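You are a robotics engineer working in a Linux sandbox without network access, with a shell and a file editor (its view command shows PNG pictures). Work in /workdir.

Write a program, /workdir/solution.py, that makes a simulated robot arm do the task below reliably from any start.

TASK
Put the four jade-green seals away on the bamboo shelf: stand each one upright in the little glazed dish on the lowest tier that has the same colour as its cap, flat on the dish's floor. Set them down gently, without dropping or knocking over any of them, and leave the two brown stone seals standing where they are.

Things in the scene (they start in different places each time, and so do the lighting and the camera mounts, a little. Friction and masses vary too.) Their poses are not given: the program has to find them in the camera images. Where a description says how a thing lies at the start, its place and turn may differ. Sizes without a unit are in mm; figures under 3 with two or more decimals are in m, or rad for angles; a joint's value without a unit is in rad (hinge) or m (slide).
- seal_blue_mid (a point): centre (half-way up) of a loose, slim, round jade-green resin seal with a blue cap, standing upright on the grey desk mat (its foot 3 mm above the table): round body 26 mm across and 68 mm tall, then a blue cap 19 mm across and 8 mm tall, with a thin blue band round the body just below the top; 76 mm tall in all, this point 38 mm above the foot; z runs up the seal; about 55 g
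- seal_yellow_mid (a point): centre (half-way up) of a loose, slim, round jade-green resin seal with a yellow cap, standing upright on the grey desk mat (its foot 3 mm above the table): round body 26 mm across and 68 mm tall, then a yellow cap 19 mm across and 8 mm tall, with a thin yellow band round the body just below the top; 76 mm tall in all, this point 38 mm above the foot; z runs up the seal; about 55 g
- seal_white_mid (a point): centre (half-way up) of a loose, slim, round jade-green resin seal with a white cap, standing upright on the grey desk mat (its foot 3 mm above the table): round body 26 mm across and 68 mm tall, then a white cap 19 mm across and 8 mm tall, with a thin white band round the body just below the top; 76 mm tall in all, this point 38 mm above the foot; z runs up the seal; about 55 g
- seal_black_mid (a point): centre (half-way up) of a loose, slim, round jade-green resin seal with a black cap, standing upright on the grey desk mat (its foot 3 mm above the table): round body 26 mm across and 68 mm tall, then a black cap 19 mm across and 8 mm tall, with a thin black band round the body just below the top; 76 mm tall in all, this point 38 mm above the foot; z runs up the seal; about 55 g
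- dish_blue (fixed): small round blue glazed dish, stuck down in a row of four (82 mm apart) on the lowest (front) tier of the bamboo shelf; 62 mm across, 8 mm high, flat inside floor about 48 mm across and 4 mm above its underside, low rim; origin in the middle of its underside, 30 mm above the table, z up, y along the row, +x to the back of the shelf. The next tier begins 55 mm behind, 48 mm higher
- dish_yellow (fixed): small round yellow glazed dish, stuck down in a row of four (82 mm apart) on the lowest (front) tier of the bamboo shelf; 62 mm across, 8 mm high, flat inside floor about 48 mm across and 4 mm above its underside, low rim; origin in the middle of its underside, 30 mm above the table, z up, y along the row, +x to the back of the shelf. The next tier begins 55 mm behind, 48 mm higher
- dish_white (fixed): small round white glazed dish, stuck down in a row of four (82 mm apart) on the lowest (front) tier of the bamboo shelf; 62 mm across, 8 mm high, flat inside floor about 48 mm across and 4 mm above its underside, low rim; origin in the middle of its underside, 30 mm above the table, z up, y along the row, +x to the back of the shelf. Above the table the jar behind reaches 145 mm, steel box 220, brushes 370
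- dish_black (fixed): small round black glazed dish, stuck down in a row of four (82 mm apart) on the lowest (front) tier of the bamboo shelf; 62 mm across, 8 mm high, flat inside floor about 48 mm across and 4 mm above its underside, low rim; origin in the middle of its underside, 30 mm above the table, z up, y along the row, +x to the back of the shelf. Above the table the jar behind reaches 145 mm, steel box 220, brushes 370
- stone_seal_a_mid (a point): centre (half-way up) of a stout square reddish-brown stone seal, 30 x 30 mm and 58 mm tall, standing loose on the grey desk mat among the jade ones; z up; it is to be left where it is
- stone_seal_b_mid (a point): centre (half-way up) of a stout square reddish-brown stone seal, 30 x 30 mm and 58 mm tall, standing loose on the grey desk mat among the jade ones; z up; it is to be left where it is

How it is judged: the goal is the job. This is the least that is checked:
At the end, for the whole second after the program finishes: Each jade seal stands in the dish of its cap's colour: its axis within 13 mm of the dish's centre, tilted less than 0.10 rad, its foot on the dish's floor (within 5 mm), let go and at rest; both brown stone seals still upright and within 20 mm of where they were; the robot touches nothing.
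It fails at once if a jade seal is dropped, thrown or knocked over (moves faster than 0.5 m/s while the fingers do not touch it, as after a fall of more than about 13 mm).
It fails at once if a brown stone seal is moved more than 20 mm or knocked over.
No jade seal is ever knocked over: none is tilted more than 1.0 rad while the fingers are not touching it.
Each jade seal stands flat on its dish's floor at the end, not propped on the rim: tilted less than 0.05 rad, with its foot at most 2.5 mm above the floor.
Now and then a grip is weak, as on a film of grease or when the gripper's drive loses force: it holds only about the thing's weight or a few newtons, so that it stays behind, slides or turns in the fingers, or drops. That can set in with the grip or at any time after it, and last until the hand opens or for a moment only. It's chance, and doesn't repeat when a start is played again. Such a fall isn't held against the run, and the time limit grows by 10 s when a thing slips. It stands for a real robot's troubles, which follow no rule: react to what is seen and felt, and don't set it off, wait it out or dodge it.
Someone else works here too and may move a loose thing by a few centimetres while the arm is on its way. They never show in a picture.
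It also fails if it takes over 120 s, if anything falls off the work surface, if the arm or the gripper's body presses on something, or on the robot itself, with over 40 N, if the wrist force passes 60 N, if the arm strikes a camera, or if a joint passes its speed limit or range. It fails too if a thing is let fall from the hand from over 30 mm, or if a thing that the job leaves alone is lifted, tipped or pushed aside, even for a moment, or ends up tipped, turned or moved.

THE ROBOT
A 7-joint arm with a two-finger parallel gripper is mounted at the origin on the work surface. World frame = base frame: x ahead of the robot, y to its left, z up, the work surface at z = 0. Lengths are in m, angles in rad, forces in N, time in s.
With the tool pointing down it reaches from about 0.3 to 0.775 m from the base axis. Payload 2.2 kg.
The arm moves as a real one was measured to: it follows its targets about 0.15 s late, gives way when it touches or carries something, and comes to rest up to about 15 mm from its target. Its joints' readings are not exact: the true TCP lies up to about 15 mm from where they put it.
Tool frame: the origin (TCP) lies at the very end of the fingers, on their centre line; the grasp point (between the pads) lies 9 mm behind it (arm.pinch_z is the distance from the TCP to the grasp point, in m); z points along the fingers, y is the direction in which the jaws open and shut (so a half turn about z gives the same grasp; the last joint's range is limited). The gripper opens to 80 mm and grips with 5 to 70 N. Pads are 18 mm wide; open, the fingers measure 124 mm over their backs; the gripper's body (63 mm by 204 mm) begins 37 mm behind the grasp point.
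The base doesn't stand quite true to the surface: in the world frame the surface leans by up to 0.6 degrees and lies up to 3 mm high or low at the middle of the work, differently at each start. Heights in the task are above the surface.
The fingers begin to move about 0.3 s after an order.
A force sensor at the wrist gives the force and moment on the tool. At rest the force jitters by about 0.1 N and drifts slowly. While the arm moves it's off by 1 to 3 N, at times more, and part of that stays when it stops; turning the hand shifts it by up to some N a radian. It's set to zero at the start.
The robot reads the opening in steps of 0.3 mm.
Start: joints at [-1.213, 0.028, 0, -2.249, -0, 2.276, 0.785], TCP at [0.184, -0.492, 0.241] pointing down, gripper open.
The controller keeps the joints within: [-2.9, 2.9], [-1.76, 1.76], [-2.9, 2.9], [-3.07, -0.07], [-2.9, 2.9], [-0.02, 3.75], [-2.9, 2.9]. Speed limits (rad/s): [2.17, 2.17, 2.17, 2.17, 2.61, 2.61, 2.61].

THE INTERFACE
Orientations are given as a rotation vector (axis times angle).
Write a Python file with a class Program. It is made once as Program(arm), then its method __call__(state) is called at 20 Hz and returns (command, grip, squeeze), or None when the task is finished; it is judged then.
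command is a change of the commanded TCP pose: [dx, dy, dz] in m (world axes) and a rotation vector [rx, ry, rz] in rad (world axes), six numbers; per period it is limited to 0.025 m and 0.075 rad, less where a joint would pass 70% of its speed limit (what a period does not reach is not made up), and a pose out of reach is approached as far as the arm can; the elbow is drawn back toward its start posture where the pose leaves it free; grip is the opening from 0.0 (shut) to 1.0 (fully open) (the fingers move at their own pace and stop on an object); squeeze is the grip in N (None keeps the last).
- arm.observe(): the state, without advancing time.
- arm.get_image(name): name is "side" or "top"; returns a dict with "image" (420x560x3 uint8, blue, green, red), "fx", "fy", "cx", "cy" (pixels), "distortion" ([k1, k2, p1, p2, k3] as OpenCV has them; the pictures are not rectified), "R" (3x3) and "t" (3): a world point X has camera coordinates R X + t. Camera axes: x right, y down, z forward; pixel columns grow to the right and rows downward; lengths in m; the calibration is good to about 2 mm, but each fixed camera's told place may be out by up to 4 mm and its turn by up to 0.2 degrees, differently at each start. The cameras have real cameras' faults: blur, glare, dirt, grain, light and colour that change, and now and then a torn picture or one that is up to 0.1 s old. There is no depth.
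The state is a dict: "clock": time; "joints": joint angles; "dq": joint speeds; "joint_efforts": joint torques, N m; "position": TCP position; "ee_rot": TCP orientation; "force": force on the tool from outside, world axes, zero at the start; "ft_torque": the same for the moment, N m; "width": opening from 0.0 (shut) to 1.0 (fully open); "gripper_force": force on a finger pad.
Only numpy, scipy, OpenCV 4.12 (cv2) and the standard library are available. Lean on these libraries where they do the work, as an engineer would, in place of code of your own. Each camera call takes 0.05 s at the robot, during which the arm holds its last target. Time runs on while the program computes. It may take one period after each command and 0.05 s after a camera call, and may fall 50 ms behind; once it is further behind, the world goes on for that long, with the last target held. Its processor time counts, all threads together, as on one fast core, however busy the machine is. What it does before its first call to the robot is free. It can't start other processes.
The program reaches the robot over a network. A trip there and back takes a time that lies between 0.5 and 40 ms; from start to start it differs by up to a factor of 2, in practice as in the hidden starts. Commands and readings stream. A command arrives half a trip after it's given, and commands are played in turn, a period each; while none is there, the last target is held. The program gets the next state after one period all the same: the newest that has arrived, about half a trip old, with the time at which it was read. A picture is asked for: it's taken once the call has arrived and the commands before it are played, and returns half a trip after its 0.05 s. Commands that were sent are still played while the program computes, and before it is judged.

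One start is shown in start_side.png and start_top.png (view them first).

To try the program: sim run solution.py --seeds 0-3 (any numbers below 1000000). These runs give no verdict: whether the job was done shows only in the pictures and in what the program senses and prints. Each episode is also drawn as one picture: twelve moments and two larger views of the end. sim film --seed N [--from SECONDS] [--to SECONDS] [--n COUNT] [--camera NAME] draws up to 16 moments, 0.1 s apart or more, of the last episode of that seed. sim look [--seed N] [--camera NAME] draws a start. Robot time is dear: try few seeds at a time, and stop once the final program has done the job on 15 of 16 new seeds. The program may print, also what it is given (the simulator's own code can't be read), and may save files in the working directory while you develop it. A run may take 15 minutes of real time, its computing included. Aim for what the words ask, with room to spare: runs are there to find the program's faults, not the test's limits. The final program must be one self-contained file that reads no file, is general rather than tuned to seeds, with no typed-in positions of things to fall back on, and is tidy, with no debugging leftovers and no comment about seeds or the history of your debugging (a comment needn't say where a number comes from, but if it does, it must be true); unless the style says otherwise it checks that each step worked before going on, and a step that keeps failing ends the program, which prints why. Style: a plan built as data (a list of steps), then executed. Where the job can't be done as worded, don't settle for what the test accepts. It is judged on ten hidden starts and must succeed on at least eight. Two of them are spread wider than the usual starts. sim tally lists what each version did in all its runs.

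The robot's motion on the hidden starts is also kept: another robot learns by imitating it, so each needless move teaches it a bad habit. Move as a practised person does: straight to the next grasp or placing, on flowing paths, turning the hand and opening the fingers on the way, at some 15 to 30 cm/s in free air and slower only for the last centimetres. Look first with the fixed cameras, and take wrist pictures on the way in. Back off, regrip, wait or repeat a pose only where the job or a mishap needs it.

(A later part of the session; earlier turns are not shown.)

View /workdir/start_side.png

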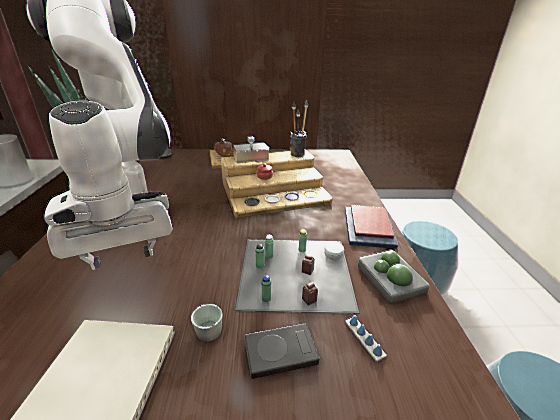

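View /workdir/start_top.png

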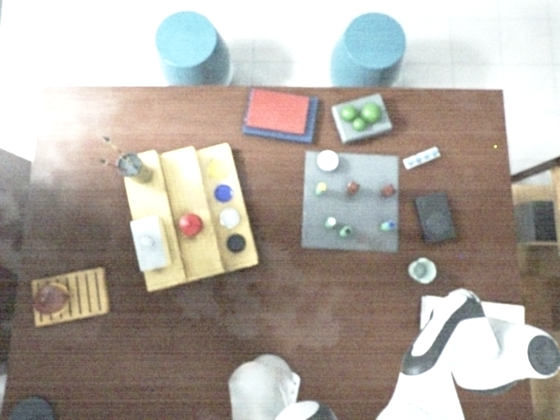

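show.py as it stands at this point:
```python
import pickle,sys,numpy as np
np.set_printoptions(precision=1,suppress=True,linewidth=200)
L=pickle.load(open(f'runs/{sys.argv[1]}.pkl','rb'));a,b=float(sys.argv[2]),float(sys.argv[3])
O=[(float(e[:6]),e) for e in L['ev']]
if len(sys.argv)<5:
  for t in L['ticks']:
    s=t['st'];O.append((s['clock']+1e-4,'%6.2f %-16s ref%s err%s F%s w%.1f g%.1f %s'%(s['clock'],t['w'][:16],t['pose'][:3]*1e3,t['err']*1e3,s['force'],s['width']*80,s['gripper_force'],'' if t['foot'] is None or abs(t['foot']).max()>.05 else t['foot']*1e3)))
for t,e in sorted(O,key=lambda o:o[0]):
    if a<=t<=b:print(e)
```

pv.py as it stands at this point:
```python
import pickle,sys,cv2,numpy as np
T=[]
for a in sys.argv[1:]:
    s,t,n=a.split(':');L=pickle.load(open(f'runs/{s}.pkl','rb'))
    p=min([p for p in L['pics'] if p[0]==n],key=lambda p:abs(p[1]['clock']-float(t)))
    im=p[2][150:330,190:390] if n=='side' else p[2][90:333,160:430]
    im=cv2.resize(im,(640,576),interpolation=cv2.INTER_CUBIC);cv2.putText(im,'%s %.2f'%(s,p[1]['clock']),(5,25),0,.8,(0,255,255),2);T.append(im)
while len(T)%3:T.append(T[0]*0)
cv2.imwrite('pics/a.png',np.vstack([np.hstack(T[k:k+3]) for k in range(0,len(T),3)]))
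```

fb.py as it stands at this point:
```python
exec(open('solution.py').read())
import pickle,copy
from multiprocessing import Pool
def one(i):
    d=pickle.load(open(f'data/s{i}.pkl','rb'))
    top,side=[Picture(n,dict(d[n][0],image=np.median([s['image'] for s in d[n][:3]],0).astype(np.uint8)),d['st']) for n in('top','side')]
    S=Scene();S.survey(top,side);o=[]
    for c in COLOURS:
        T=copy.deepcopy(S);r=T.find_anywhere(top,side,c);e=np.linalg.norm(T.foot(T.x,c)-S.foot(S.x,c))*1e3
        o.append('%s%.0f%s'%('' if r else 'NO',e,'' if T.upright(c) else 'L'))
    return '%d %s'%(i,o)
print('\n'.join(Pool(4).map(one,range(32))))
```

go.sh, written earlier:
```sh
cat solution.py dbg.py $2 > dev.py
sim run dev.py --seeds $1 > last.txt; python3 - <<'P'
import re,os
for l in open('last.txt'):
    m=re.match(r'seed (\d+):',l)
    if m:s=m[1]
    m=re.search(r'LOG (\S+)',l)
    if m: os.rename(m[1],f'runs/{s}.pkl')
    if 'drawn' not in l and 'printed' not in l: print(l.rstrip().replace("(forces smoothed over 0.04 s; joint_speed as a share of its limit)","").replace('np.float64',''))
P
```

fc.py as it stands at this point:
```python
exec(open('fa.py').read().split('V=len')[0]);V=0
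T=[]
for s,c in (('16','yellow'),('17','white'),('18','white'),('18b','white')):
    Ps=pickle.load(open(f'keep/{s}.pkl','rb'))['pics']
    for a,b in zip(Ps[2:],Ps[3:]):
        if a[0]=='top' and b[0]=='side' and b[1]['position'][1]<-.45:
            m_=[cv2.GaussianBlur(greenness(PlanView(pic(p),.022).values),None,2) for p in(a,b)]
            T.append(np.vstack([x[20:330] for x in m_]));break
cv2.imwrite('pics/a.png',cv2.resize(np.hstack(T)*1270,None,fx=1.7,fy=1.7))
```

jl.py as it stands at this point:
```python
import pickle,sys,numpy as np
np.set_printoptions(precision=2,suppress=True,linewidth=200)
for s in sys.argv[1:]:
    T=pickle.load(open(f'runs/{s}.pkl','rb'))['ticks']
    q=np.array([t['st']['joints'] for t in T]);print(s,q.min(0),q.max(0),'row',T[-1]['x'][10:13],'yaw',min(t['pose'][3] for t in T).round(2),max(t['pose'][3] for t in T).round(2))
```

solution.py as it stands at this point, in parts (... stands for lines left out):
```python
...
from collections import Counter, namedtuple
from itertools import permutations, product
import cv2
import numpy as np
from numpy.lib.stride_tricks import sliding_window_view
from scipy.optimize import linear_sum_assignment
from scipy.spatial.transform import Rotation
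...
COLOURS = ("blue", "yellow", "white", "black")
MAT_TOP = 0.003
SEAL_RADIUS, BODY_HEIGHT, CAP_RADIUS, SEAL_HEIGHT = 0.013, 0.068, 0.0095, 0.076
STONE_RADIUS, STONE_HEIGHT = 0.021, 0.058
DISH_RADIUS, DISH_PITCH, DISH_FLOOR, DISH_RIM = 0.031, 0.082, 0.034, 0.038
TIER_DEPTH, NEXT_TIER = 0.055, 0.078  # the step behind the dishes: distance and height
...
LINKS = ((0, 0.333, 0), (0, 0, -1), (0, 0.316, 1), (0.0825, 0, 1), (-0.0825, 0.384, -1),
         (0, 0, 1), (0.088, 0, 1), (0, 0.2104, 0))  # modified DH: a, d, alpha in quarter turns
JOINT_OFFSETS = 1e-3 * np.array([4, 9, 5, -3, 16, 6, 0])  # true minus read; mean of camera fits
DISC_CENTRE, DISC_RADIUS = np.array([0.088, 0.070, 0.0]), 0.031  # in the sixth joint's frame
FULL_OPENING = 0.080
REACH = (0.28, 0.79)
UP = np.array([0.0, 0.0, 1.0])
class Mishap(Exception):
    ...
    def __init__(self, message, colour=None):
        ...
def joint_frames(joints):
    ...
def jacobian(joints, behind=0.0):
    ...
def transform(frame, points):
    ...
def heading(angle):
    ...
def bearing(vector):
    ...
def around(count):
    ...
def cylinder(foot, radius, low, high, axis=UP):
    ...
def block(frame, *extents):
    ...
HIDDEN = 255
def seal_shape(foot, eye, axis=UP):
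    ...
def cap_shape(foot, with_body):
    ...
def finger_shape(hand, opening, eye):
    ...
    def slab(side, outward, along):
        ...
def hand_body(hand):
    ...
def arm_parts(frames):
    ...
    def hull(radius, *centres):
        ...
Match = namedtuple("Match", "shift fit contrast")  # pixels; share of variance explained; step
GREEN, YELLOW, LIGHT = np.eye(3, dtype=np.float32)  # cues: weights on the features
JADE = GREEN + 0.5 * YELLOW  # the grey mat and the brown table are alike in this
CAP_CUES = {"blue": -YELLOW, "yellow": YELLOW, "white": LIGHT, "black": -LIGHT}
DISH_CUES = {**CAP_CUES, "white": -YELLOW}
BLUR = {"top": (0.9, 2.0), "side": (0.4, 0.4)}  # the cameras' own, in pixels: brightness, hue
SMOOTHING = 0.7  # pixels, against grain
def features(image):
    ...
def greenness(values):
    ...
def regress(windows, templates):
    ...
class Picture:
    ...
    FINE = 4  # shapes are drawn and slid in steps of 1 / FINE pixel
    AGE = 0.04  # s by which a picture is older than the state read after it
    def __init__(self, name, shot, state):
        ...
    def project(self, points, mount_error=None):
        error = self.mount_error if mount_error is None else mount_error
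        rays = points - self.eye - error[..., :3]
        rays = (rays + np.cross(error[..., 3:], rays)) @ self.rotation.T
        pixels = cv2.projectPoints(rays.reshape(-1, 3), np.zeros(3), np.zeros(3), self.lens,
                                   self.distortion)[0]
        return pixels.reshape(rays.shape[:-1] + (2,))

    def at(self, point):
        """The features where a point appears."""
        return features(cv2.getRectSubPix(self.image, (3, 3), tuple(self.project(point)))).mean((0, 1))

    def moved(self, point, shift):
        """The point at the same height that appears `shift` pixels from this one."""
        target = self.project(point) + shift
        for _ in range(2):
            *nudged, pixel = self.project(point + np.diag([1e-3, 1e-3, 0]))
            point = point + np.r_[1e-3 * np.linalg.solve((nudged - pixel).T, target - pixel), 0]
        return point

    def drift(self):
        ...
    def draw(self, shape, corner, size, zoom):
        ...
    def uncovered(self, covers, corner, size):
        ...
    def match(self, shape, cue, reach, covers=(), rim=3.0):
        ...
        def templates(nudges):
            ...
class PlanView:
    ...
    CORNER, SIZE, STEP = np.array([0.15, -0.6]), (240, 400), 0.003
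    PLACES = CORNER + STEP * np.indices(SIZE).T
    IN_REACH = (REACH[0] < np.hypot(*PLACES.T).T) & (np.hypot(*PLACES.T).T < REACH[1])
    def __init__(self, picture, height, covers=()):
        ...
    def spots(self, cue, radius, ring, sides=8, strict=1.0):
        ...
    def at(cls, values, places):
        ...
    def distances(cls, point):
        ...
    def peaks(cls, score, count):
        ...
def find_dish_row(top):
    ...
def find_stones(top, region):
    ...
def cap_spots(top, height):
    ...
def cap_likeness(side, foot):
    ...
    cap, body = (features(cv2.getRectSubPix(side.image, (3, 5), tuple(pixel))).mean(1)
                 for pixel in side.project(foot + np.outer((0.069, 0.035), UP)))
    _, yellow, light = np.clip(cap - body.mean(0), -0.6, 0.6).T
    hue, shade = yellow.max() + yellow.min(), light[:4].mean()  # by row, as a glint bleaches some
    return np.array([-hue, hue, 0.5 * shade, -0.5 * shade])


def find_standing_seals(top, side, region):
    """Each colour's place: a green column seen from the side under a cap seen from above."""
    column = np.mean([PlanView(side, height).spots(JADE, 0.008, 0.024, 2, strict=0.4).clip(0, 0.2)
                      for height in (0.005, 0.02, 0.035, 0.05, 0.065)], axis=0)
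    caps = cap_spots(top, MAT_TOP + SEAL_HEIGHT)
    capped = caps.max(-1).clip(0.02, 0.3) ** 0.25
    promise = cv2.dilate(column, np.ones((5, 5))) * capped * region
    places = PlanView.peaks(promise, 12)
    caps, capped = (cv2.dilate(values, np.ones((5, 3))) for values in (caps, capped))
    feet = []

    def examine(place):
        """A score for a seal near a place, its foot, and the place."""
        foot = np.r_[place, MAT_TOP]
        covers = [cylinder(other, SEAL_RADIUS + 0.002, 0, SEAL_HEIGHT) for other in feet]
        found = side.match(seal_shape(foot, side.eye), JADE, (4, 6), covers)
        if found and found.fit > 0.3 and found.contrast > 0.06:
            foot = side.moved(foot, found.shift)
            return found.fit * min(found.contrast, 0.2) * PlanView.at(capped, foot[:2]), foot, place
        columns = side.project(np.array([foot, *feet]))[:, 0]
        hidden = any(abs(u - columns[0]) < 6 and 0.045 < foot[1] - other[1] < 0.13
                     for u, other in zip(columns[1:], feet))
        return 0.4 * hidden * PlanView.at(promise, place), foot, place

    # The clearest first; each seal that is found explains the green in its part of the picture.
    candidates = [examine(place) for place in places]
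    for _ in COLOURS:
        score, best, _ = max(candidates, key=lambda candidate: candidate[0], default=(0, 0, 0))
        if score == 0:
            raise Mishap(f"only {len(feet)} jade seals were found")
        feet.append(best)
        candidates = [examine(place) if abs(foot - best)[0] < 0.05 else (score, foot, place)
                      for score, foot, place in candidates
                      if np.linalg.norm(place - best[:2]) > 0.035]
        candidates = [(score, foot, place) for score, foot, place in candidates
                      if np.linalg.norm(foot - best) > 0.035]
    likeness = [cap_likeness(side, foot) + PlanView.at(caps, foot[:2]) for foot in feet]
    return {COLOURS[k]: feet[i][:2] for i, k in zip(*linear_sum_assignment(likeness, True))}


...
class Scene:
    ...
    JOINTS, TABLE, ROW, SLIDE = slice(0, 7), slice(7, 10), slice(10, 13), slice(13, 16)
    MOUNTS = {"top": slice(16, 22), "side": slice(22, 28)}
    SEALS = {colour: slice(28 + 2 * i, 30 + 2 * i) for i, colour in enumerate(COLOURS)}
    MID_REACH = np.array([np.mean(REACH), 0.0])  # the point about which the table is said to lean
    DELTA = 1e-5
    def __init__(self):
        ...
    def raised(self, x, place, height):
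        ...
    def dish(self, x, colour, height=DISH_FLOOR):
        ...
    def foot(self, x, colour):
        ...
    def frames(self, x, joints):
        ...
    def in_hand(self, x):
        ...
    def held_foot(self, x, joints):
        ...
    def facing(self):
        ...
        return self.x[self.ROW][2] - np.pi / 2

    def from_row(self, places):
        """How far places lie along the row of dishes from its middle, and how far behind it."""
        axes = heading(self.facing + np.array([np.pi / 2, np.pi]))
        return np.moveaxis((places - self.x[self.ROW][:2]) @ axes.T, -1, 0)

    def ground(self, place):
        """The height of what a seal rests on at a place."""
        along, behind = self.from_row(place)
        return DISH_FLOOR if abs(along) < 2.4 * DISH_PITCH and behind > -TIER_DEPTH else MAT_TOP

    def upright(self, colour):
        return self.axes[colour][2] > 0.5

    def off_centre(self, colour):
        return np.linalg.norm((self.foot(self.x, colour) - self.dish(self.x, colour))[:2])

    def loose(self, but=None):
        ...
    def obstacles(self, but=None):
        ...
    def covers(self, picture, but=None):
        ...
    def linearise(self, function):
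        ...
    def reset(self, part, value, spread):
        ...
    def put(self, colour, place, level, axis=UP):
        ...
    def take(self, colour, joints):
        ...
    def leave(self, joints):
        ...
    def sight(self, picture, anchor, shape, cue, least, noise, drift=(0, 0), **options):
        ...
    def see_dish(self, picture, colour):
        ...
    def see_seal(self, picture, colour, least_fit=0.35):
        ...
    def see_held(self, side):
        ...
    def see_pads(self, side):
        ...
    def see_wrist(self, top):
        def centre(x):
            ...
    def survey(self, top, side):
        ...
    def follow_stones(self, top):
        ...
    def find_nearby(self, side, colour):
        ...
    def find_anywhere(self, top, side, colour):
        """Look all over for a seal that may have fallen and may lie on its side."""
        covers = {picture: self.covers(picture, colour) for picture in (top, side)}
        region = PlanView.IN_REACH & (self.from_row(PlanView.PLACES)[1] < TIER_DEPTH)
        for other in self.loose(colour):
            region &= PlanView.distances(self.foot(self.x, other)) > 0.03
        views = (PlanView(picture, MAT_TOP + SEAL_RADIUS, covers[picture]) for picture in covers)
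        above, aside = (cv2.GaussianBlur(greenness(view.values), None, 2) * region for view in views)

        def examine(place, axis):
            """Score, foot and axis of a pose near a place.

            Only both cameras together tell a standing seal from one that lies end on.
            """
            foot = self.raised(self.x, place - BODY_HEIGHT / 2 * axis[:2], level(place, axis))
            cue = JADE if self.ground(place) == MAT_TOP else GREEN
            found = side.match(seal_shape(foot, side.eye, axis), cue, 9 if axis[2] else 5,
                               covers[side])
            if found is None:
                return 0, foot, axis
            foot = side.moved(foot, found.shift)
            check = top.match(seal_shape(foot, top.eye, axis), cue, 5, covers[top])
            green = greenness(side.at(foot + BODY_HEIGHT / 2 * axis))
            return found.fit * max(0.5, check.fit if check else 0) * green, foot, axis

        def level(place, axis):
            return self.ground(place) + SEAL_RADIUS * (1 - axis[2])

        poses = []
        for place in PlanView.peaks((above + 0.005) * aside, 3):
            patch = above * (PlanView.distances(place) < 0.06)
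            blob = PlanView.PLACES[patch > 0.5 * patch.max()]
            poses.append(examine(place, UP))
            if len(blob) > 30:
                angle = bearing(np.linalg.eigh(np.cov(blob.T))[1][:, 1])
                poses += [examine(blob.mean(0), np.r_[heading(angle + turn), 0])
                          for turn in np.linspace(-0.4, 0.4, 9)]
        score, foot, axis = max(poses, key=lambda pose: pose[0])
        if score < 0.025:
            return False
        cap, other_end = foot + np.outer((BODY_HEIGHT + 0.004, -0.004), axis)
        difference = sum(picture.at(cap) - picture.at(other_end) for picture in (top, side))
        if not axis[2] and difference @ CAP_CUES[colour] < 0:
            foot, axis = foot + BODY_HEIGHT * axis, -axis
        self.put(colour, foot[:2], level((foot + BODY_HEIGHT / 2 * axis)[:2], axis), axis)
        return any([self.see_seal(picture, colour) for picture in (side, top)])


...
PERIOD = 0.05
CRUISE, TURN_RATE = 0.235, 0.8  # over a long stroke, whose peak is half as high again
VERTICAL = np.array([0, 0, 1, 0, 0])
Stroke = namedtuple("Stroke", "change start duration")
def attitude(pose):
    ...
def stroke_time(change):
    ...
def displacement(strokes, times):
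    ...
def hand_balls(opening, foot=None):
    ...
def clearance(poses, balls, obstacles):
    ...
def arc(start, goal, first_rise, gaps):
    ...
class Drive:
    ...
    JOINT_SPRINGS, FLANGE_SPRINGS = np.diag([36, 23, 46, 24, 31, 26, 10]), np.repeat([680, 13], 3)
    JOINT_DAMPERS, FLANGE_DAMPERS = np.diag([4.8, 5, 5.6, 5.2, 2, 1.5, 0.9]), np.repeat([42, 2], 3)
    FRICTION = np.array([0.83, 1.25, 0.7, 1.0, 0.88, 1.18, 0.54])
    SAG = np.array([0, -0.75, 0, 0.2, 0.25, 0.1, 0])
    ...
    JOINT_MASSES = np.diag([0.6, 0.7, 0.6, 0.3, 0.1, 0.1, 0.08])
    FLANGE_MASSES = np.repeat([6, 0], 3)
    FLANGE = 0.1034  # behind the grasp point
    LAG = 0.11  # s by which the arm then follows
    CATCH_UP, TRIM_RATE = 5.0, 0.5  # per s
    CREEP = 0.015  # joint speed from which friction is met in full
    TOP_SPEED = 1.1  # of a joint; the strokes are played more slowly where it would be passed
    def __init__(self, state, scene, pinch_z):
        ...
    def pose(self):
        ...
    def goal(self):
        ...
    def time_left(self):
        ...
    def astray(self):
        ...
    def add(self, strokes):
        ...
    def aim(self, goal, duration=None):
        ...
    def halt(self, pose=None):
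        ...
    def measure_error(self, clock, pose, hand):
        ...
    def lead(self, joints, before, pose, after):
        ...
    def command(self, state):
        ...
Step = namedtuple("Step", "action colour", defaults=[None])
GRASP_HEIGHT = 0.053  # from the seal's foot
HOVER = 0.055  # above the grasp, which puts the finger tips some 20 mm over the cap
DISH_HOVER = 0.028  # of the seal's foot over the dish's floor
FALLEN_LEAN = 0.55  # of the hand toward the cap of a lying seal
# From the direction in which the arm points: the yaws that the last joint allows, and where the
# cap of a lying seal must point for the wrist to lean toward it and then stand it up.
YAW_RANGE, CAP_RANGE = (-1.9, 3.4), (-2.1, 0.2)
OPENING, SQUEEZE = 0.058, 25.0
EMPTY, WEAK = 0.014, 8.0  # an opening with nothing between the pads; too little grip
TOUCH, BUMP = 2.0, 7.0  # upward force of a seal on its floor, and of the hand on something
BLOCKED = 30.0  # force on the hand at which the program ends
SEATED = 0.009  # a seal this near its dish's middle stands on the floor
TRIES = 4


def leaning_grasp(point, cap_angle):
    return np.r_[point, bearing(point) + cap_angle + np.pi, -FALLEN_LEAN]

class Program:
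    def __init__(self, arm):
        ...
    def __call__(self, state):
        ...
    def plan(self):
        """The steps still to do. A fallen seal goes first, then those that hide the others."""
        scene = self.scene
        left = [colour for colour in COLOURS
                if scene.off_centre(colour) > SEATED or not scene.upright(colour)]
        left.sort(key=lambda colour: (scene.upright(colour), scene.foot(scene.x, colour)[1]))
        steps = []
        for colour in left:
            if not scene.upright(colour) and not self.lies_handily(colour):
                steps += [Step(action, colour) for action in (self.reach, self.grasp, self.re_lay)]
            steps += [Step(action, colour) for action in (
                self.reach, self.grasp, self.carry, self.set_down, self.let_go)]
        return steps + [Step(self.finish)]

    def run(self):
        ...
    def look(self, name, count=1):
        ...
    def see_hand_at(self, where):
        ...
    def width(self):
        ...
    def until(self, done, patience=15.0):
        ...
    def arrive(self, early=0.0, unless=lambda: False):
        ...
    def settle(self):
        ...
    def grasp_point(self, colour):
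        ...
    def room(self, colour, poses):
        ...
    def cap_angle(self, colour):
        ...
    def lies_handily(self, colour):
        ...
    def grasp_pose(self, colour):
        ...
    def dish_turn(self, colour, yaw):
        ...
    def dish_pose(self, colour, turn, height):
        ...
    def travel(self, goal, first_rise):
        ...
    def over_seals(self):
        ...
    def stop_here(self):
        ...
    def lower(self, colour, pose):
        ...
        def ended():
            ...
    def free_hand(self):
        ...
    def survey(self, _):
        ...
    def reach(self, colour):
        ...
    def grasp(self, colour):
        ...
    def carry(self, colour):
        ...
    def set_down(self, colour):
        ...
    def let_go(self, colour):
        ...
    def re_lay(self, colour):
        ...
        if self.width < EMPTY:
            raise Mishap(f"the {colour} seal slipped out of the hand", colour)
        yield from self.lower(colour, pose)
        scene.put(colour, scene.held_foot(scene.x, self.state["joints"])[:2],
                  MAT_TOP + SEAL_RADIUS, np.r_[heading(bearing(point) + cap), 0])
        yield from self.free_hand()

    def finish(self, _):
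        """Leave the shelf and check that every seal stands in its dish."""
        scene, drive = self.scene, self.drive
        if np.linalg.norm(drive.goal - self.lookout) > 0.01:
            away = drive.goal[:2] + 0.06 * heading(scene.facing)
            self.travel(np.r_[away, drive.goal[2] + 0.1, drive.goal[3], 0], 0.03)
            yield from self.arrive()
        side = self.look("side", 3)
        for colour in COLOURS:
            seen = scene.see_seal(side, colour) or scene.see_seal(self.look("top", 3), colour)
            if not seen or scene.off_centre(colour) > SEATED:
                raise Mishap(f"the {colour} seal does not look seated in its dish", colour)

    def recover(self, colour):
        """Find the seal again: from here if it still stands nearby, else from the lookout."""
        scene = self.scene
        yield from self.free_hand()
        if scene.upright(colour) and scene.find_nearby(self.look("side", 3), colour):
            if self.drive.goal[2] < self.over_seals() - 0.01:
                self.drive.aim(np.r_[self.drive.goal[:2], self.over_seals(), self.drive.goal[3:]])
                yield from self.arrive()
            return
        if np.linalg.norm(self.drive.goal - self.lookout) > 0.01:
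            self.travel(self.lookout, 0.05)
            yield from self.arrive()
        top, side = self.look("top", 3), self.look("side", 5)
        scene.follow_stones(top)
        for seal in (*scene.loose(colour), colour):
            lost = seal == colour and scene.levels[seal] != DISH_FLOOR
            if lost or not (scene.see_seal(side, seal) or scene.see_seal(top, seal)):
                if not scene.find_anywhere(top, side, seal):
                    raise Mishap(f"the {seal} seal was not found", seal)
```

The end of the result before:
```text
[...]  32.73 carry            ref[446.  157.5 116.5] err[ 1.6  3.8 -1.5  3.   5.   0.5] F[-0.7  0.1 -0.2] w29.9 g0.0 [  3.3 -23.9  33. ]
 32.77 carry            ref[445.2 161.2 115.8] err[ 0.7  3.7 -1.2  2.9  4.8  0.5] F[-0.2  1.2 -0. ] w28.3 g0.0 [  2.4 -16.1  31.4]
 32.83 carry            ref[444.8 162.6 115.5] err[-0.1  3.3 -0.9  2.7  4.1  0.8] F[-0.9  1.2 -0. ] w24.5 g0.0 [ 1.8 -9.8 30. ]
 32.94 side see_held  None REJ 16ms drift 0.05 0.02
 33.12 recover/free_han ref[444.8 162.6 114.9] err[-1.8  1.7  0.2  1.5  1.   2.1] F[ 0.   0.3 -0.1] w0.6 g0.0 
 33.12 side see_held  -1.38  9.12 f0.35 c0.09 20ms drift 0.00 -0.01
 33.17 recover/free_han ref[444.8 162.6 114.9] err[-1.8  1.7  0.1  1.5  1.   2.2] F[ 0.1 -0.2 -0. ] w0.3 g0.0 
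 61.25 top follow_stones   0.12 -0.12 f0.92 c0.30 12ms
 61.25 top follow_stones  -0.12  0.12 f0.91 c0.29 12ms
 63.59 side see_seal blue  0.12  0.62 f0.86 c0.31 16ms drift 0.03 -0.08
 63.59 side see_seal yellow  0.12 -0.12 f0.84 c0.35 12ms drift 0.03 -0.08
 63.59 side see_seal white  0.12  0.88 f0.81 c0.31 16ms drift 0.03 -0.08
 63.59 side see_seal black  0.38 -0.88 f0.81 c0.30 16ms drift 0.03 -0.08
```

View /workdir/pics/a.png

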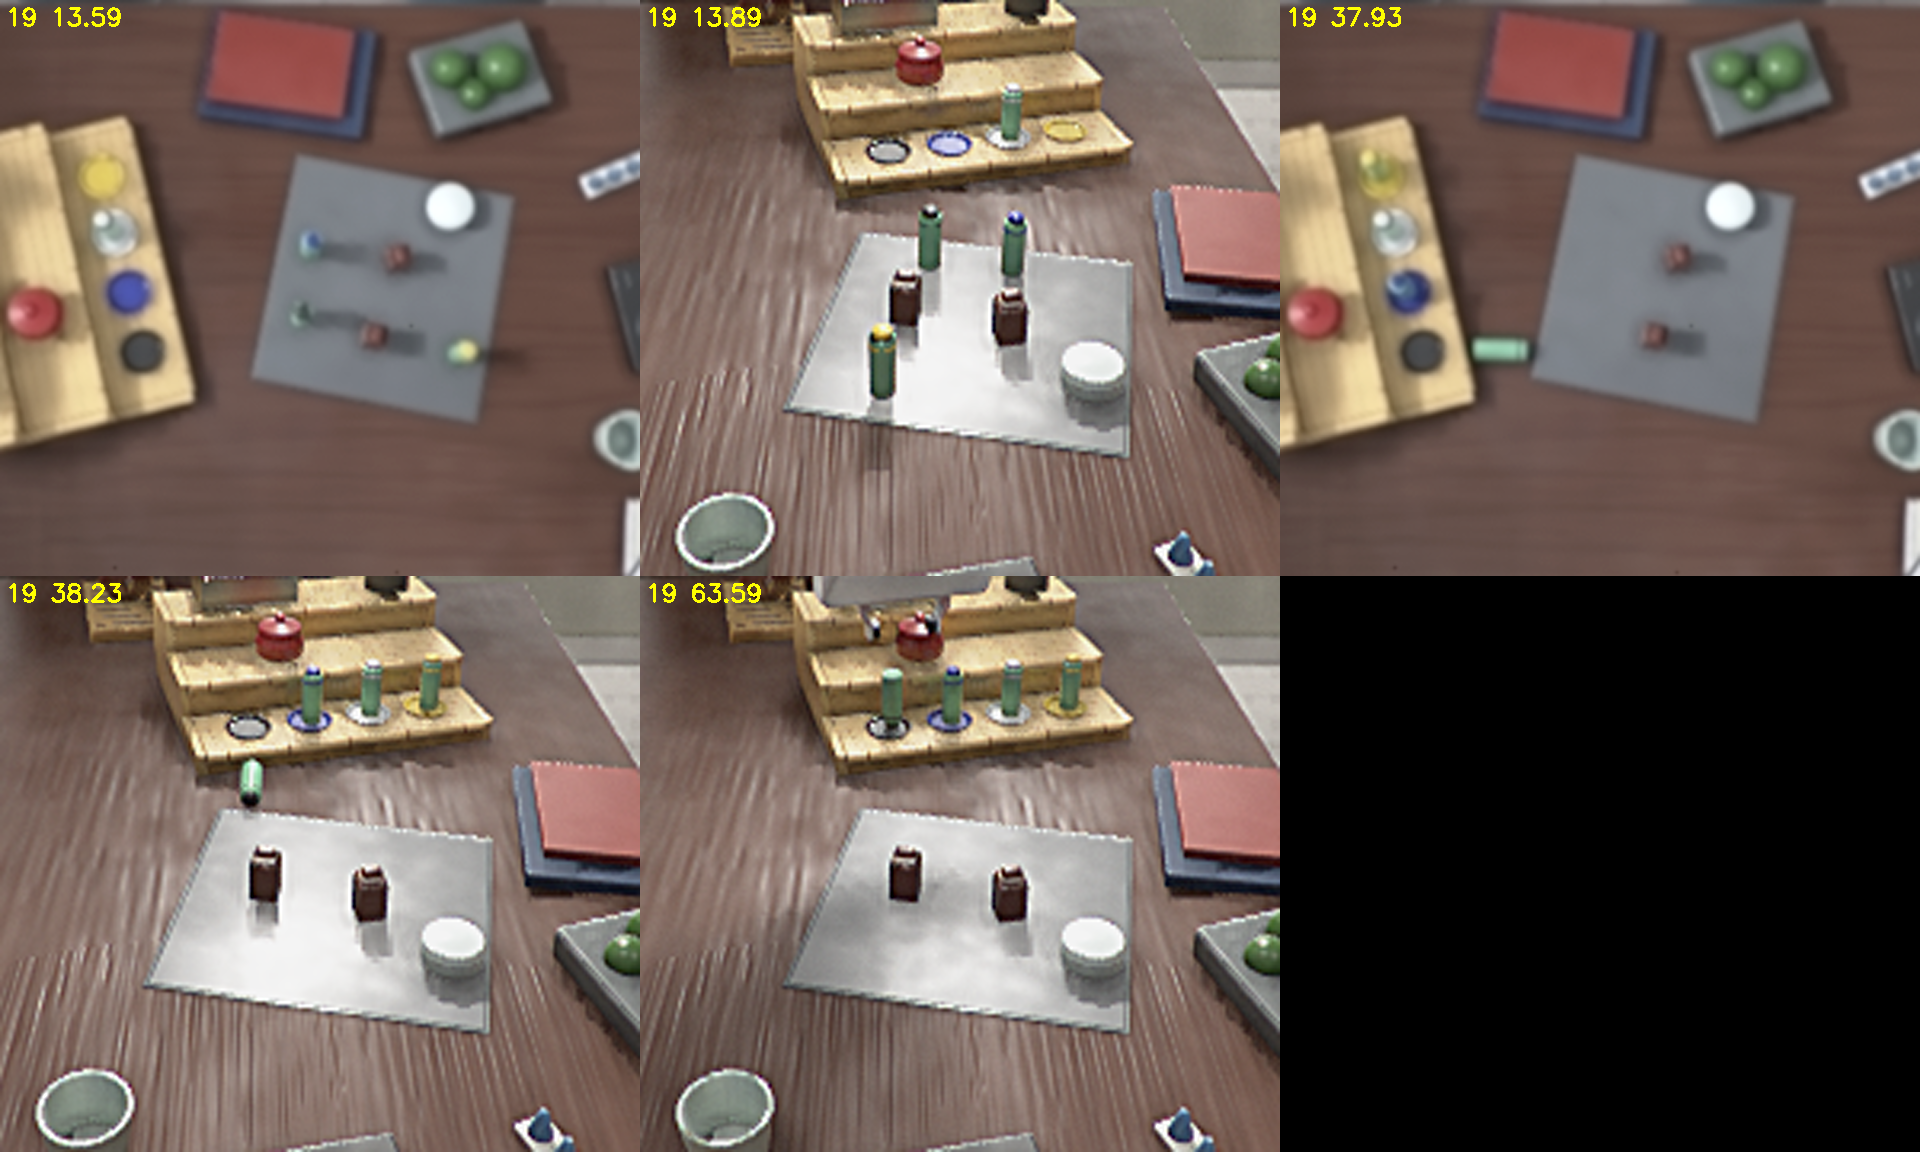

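```bash
cd /workdir && cp runs/19.pkl keep/19.pkl && cat > fe.py <<'E'
exec(open('fa.py').read().split('V=len')[0]);V=0
for s,c,tt,true in (('16','yellow',17.9,(-1,0)),('16','yellow',33.3,(0,-1)),('17','white',10.3,(0,1)),('18','white',10.5,(0,1)),('18b','white',10.5,(0,1)),('19','black',38.2,(0,-1))):
    Ps=pickle.load(open(f'keep/{s}.pkl','rb'))['pics']
    for a,b in zip(Ps[2:],Ps[3:]):
        if a[0]=='top' and b[0]=='side' and abs(b[1]['clock']-tt)<.2:
            S=Scene();S.__dict__.update(copy.deepcopy(b[4]));top,side=pic(a),pic(b);S.find_anywhere(top,side,c)
            f,ax=S.foot(S.x,c),S.axes[c]
            if ax[:2]@true<0:f,ax=f+BODY_HEIGHT*ax,-ax
            o=[]
            for f,ax in((f,ax),(f+BODY_HEIGHT*ax,-ax)):
                lat=np.cross(UP,ax)*.018;cap=f+.072*ax
                e=[(p.at(cap)-(p.at(cap+lat)+p.at(cap-lat))/2)@CAP_CUES[c] for p in(top,side)]
                for p in (top,side):
                  for cue in(JADE,CAP_CUES[c],-CAP_CUES[c]):
                    r=p.match(seal_shape(f,p.eye,ax),cue,3,S.covers(p,c));e.append(r.fit if r else np.nan)
                o.append(e)
            print(s,c,np.subtract(*o))
for s in (11,12,13,14,15,16,17,19):
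    L=pickle.load(open(f'runs/{s}.pkl','rb'));b=[p for p in L['pics'] if p[0]=='side'][-1-(s<15)];S=Scene();S.__dict__.update(b[4]);S.x=L['ticks'][-1]['x'];p=pic(b)
    print(s,np.array([cap_likeness(p,S.foot(S.x,c))[i] for i,c in enumerate(COLOURS)]),np.array([greenness(features(cv2.getRectSubPix(p.image,(3,1),tuple(p.project(S.foot(S.x,c)+.073*UP)))).mean((0,1))) for c in COLOURS]))
E
OMP_NUM_THREADS=1 python3 fe.py
```

```text
16 yellow [-0.091  0.019 -0.014    nan    nan  0.019    nan    nan]
16 yellow [ 0.051  0.598 -0.013    nan    nan  0.008    nan    nan]
17 white [0.651 0.62  0.002   nan   nan 0.019   nan   nan]
18 white [0.156 0.622   nan 0.001   nan 0.038   nan   nan]
18b white [0.778 0.655   nan   nan   nan   nan   nan   nan]
19 black [-0.267  1.417  0.005    nan  0.08   0.039    nan  0.481]
11 [0.448 0.213 0.211 0.037] [0. 0. 0. 0.]
12 [0.516 0.36  0.238 0.045] [0.    0.    0.005 0.   ]
13 [0.678 0.339 0.248 0.026] [0.    0.    0.006 0.   ]
14 [ 0.392  0.294  0.234 -0.087] [0. 0. 0. 0.]
15 [0.437 0.278 0.211 0.046] [0. 0. 0. 0.]
16 [ 0.642  0.222  0.254 -0.086] [0. 0. 0. 0.]
17 [0.653 0.239 0.199 0.067] [0. 0. 0. 0.]
19 [ 0.655  0.247  0.248 -0.223] [0.    0.    0.    0.158]
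```

```bash
cd /workdir && python3 - <<'E'
exec(open('ed.py').read())
between('    def at(self, point):','    def moved(','''    def at(self, point, size=(3, 3)):
        """The mean features of a few pixels where a point appears."""
        patch = cv2.getRectSubPix(self.image, size, tuple(self.project(point)))
        return features(patch).mean((0, 1))

''')
between('''        cap, other_end = foot''','''        self.put(colour, foot[:2], level(''','''        if not axis[2]:
            foot, axis = max((foot, axis), (foot + BODY_HEIGHT * axis, -axis),
                             key=lambda pose: right_way_round(side, colour, *pose, covers[side]))
''')
rep('''def find_standing_seals(''','''def right_way_round(side, colour, foot, axis, covers):
    """A score for a lying seal's pose: the cap stands out at its end, and cap and band fit."""
    beside = 0.018 * np.cross(UP, axis)
    contrast = max((side.at(cap) - (side.at(cap + beside) + side.at(cap - beside)) / 2)
                   @ CAP_CUES[colour] for cap in foot + np.outer((0.069, 0.072, 0.075), axis))
    found = side.match(seal_shape(foot, side.eye, axis), JADE, 4, covers)
    return contrast + 5 * (found.fit if found else 0)


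def find_standing_seals(''')
rep("return steps + [Step(self.finish)]","return steps + [Step(self.withdraw), Step(self.inspect)]")
between('    def finish(self','    def recover(','''    def withdraw(self, _):
        """Take the hand up and off the shelf, unless it is away already."""
        drive = self.drive
        if np.linalg.norm(drive.goal - self.lookout) > 0.01:
            away = drive.goal[:2] + 0.06 * heading(self.scene.facing)
            self.travel(np.r_[away, drive.goal[2] + 0.1, drive.goal[3], 0], 0.03)
            yield from self.arrive()

    def inspect(self, _):
        """Check that every seal stands in its dish, cap up."""
        scene = self.scene
        side = self.look("side", 3)
        for colour in COLOURS:
            seen = scene.see_seal(side, colour) or scene.see_seal(self.look("top", 3), colour)
            if not seen or scene.off_centre(colour) > SEATED:
                raise Mishap(f"the {colour} seal does not look seated in its dish", colour)
            cap = scene.foot(scene.x, colour) + (SEAL_HEIGHT - 0.003) * UP
            if greenness(side.at(cap, (3, 1))) > 0.1:
                raise Mishap(f"the {colour} seal seems to stand on its cap")
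        yield from ()

''')
rep('SEATED = 0.009  # a seal this near its dish\'s middle stands on the floor','SEATED = 0.0075  # a seal this near its dish\'s middle is well clear of the rim')
save()
E
python3 - <<'E'
s=open('fe.py').read()
i=s.index("                lat=");j=s.index("            print(s,c")
s=s[:i]+"                o.append(right_way_round(side,c,f,ax,S.covers(side,c)))\n"+s[j:s.index('for s in (11')]
open('fe2.py','w').write(s)
E
OMP_NUM_THREADS=1 python3 fe2.py
```

```text
16 yellow 0.18397651334753462
16 yellow 0.6468268973271538
17 white 0.720869675469884
18 white 0.7915578442621851
18b white 0.5975685273575739
19 black 1.839523017542057
```

```bash
cd /workdir && (echo "FAULTS={'s1':(.008,0,.008),'s3':(0,.02,.012)}"; cat inj.py) > x.py; sh go.sh 20 x.py; python3 jl.py 20; ls pics | grep -E '_20'
```

```text
seed 20: ran (18.47 s, 1.18 s of it while the program computed)
  peaks : {'wrist_N': 2.8, 'joint_speed': 0.3}
    7.3 INJECT hover drop blue (0.008, 0, 0.008)
    8.7 s, set_down: the blue seal slipped out of the hand
    14.2 s, recover: the blue seal was not found
    15.2 s, recover: the blue seal was not found
    16.1 s, recover: the blue seal was not found
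    16.9 s, recover: the blue seal was not found
    Giving up, as that step has failed 4 times.
    LOG runs/r0.33676.pkl off mm {'white': (457.1), 'yellow': (406.4), 'blue': (510.9), 'black': (451.2)}
1 run
20 [-1.21 -0.43 -0.57 -2.66 -0.21  2.2   0.78] [ 0.31  0.87  0.2  -1.45  0.01  2.5   2.36] row [0.51 0.2  0.44] yaw -1.21 -1.13
film_62_20.png
```

```bash
cd /workdir && cp runs/20.pkl keep/; python3 show.py 20 13 20 e | grep -v follow; python3 pv.py 20:14:top 20:14.2:side; sed -i "s/('18b','white')):/('18b','white'),('19','white'),('20','blue')):/; s/s=='18b'/s in('18b','19')/" fa.py; OMP_NUM_THREADS=1 python3 fa.py v | awk '/^19/{f=1} f'
```

View /workdir/pics/a.png

```text
 14.25 side see_seal white  0.12  0.12 f0.94 c0.30 20ms drift 0.00 0.01
 14.25 side see_seal yellow  0.38  0.12 f0.93 c0.32 20ms drift 0.00 0.01
 14.25 side see_seal black  0.12 -0.62 f0.86 c0.27 16ms drift 0.00 0.01
 14.68 side find_nearby blue  1.62 -9.38 f0.40 c0.05 24ms
 15.16 side see_seal white  0.12  0.12 f0.94 c0.30 16ms drift -0.00 0.00
 15.16 side see_seal yellow  0.38  0.12 f0.93 c0.32 20ms drift -0.00 0.00
 15.16 side see_seal black  0.12 -0.38 f0.86 c0.27 20ms drift -0.00 0.00
 15.61 side find_nearby blue  1.62 -9.38 f0.39 c0.04 28ms
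 16.08 side see_seal white -0.12  0.12 f0.94 c0.30 24ms drift -0.01 0.00
 16.08 side see_seal yellow  0.12  0.12 f0.93 c0.32 20ms drift -0.01 0.00
 16.08 side see_seal black -0.12 -0.38 f0.86 c0.27 24ms drift -0.01 0.00
 16.48 side find_nearby blue -2.88  3.88 f0.40 c0.00 24ms
 16.95 side see_seal white -0.12  0.12 f0.94 c0.31 20ms drift 0.00 -0.00
 16.95 side see_seal yellow  0.12  0.12 f0.93 c0.32 16ms drift 0.00 -0.00
 16.95 side see_seal black  0.12 -0.38 f0.86 c0.27 20ms drift 0.00 -0.00
19 13.9 True [0.606 0.213 0.035] [0. 0. 1.] 0.85s
    side [ 0.33 -0.45] [0. 0. 1.] Match(shift=array([7.875, 7.625]), fit=np.float64(0.465507161107011), contrast=np.float64(0.05745694230044793))
    top [ 0.33 -0.45] [0. 0. 1.] Match(shift=array([-1.875, -2.125]), fit=np.float64(0.8753920022499776), contrast=np.float64(0.09242305665776528))
    side [ 0.33  -0.478] [-1.     0.023  0.   ] None
    side [ 0.33  -0.478] [-0.997 -0.077  0.   ] Match(shift=array([3.375, 4.125]), fit=np.float64(0.4377714690815504), contrast=np.float64(0.06038915064204878))
    top [ 0.33  -0.478] [-0.997 -0.077  0.   ] None
    side [ 0.33  -0.478] [-0.984 -0.176  0.   ] Match(shift=array([2.375, 3.875]), fit=np.float64(0.44966550335350897), contrast=np.float64(0.06324369283832733))
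    top [ 0.33  -0.478] [-0.984 -0.176  0.   ] None
    side [ 0.33  -0.478] [-0.962 -0.274  0.   ] Match(shift=array([3.125, 3.625]), fit=np.float64(0.4333996870533652), contrast=np.float64(0.061144970371026966))
    top [ 0.33  -0.478] [-0.962 -0.274  0.   ] None
    side [ 0.33  -0.478] [-0.93  -0.368  0.   ] Match(shift=array([3.375, 3.625]), fit=np.float64(0.4256453308973731), contrast=np.float64(0.061089086650995404))
    top [ 0.33  -0.478] [-0.93  -0.368  0.   ] None
    side [ 0.33  -0.478] [-0.888 -0.459  0.   ] Match(shift=array([3.625, 3.625]), fit=np.float64(0.4174504654585323), contrast=np.float64(0.060697134003850746))
    top [ 0.33  -0.478] [-0.888 -0.459  0.   ] None
    side [ 0.33  -0.478] [-0.838 -0.546  0.   ] Match(shift=array([3.875, 4.125]), fit=np.float64(0.3988566577375359), contrast=np.float64(0.05759985989641326))
    top [ 0.33  -0.478] [-0.838 -0.546  0.   ] None
    side [ 0.33  -0.478] [-0.779 -0.627  0.   ] Match(shift=array([3.875, 4.125]), fit=np.float64(0.3768209888922646), contrast=np.float64(0.05582622036405621))
    top [ 0.33  -0.478] [-0.779 -0.627  0.   ] None
    side [ 0.33  -0.478] [-0.713 -0.701  0.   ] None
    side [ 0.657 -0.24 ] [0. 0. 1.] Match(shift=array([ 5.125, -0.875]), fit=np.float64(0.4109915694347011), contrast=np.float64(0.045844740877661494))
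    top [ 0.657 -0.24 ] [0. 0. 1.] Match(shift=array([-1.375, -0.875]), fit=np.float64(0.38066411223444513), contrast=np.float64(0.001001078111471725))
    side [ 0.65  -0.245] [-0.118  0.993  0.   ] Match(shift=array([-1.625, -4.375]), fit=np.float64(0.28004402826723857), contrast=np.float64(0.021615717552254964))
    top [ 0.65  -0.245] [-0.118  0.993  0.   ] None
    side [ 0.65  -0.245] [-0.217  0.976  0.   ] Match(shift=array([ 0.125, -4.125]), fit=np.float64(0.2780902724798282), contrast=np.float64(0.024857260148663216))
    top [ 0.65  -0.245] [-0.217  0.976  0.   ] None
    side [ 0.65  -0.245] [-0.313  0.95   0.   ] Match(shift=array([ 0.875, -3.875]), fit=np.float64(0.28667777057626637), contrast=np.float64(0.026384714117466217))
    top [ 0.65  -0.245] [-0.313  0.95   0.   ] None
    side [ 0.65  -0.245] [-0.406  0.914  0.   ] None
    side [ 0.65  -0.245] [-0.495  0.869  0.   ] None
    side [ 0.65  -0.245] [-0.58   0.815  0.   ] None
    side [ 0.65  -0.245] [-0.658  0.753  0.   ] None
    side [ 0.65  -0.245] [-0.73   0.683  0.   ] None
    side [ 0.65  -0.245] [-0.795  0.607  0.   ] None
    side [ 0.309 -0.48 ] [0. 0. 1.] Match(shift=array([0.625, 0.875]), fit=np.float64(0.43972505898188924), contrast=np.float64(0.06305809857877281))
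    top [ 0.309 -0.48 ] [0. 0. 1.] Match(shift=array([-3.125,  2.625]), fit=np.float64(0.8614732808229155), contrast=np.float64(0.056197050478992344))
    side [ 0.33  -0.484] [0.529 0.849 0.   ] None
    side [ 0.33  -0.484] [0.442 0.897 0.   ] None
    side [ 0.33  -0.484] [0.35  0.937 0.   ] None
    side [ 0.33  -0.484] [0.255 0.967 0.   ] None
    side [ 0.33  -0.484] [0.157 0.988 0.   ] None
    side [ 0.33  -0.484] [0.057 0.998 0.   ] None
    side [ 0.33  -0.484] [-0.043  0.999  0.   ] None
    side [ 0.33  -0.484] [-0.142  0.99   0.   ] None
    side [ 0.33  -0.484] [-0.24   0.971  0.   ] None
20 14.2 False [ 0.658 -0.282  0.004] [0. 0. 1.] 0.74s
```

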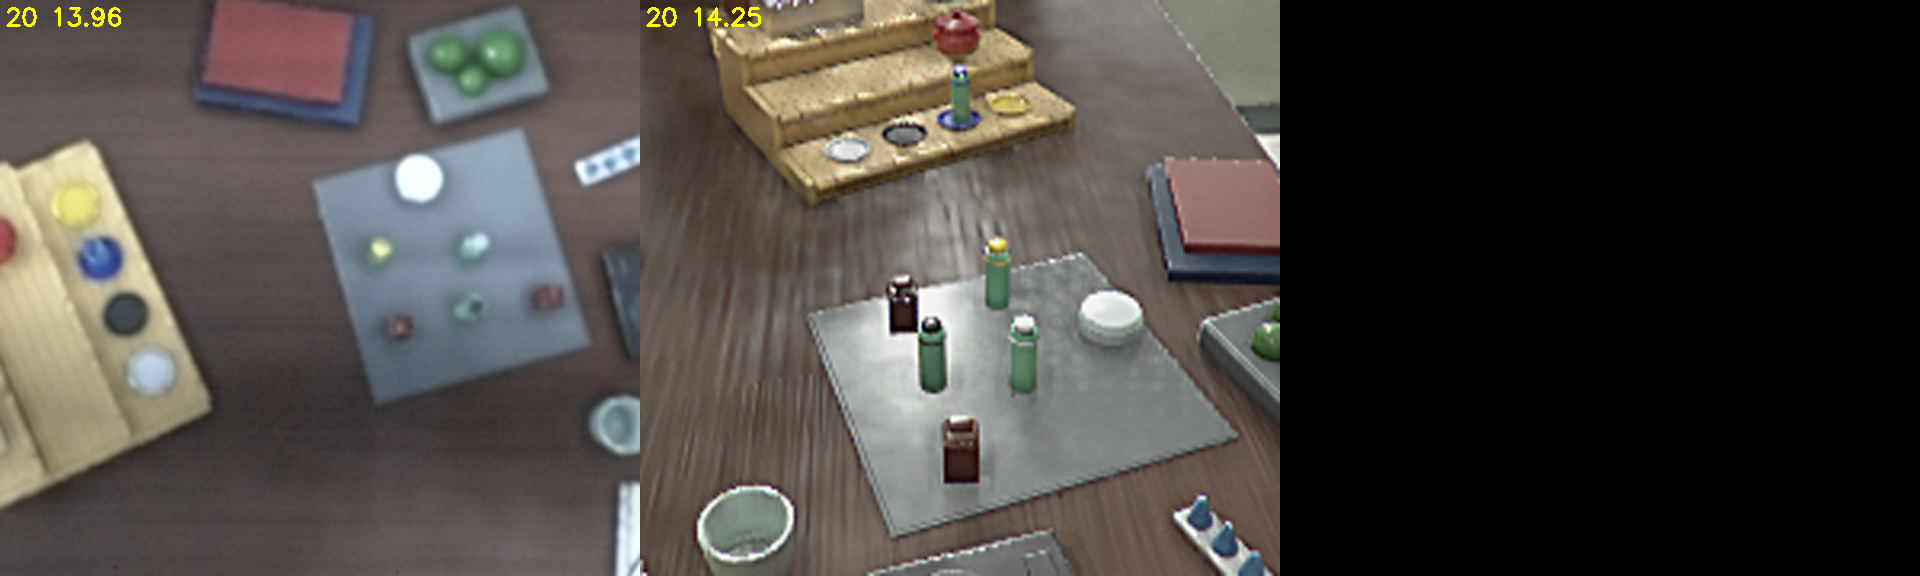

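```bash
cd /workdir && python3 - <<'E'
exec(open('ed.py').read())
between('    def ground(self','    def upright(','''    def ground(self, places):
        """The height of what a seal rests on at some places."""
        along, behind = self.from_row(places)
        on_shelf = (np.abs(along) < 2.4 * DISH_PITCH) & (behind > -TIER_DEPTH)
        return np.where(on_shelf, DISH_FLOOR, MAT_TOP)[()]

''')
between('        views = (PlanView(picture, MAT_TOP + SEAL_RADIUS','        def examine(place, axis)','''
        def green_map(picture):
            low, high = (greenness(PlanView(picture, ground + SEAL_RADIUS, covers[picture]).values)
                         for ground in (MAT_TOP, DISH_FLOOR))
            green = np.where(self.ground(PlanView.PLACES) == MAT_TOP, low, high)
            return cv2.GaussianBlur(green, None, 2) * region

''')
rep('''        poses = []
        for place in PlanView.peaks((above + 0.005) * aside, 3):
''','''        above, poses = green_map(top), [examine(self.dish(self.x, colour)[:2], UP)]
        for place in PlanView.peaks((above + 0.005) * green_map(side), 4):
''')
save()
E
sed -i "s/('19','white')/('19','white'),('19','black')/; s/s in('18b','19')/s=='18b' or (s,c)==('19','white')/; s/b\[1\]\['position'\]\[1\]<-.45:/b[1]['position'][1]<-.45 and ((s,c)!=('19','black') or b[1]['clock']>30):/" fa.py; OMP_NUM_THREADS=1 python3 fa.py; OMP_NUM_THREADS=1 python3 fb.py | grep -E 'L|NO';  sh go.sh 20 x.py; python3 jl.py 20; ls pics | grep -E '_20'
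```

```text
16 17.9 True [ 0.394 -0.209  0.017] [-0.903  0.429  0.   ] 2.19s
16 33.3 True [0.393 0.168 0.016] [ 0.12  -0.993 -0.   ] 1.37s
17 10.3 True [ 0.393 -0.065  0.015] [-0.484  0.875  0.   ] 1.43s
18 10.5 True [ 0.588 -0.104  0.016] [-0.124  0.992  0.   ] 1.16s
18 24.9 True [ 0.587 -0.104  0.017] [-0.103  0.995  0.   ] 1.02s
18 39.0 True [ 0.59  -0.104  0.017] [-0.196  0.981  0.   ] 0.85s
18 52.8 True [ 0.589 -0.105  0.017] [-0.184  0.983  0.   ] 0.91s
18b 10.5 True [ 0.522 -0.099  0.016] [-0.255  0.967  0.   ] 0.96s
19 13.9 True [0.607 0.213 0.035] [0. 0. 1.] 1.40s
19 38.2 True [0.453 0.097 0.016] [-0.017 -1.    -0.   ] 1.26s
20 14.2 True [0.552 0.21  0.033] [0. 0. 1.] 1.15s
20 15.2 True [0.551 0.207 0.033] [0. 0. 1.] 1.24s
20 16.1 True [0.553 0.214 0.033] [0. 0. 1.] 0.93s
20 16.9 True [0.553 0.212 0.033] [0. 0. 1.] 1.32s
3 ['0', '1', '13L', '1']
seed 20: ran (61.03 s, 1.35 s of it while the program computed)
  peaks : {'wrist_N': 4.94, 'joint_speed': 0.52}
    7.5 INJECT hover drop blue (0.008, 0, 0.008)
    8.9 s, set_down: the blue seal slipped out of the hand
    27.6 INJECT hover drop black (0, 0.02, 0.012)
    29.0 s, set_down: the black seal slipped out of the hand
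    All four seals stand in their dishes.
    LOG runs/r0.33676.pkl off mm {'white': (2.5), 'yellow': (1.7), 'blue': (2.2), 'black': (2.2)}
1 run
20 [-1.21 -0.54 -0.61 -2.75 -0.26  1.77 -1.87] [ 0.35  0.87  0.25 -1.45  0.92  2.76  2.38] row [0.51 0.2  0.44] yaw -1.21 2.19
film_62_20.png
film_63_20.png
```

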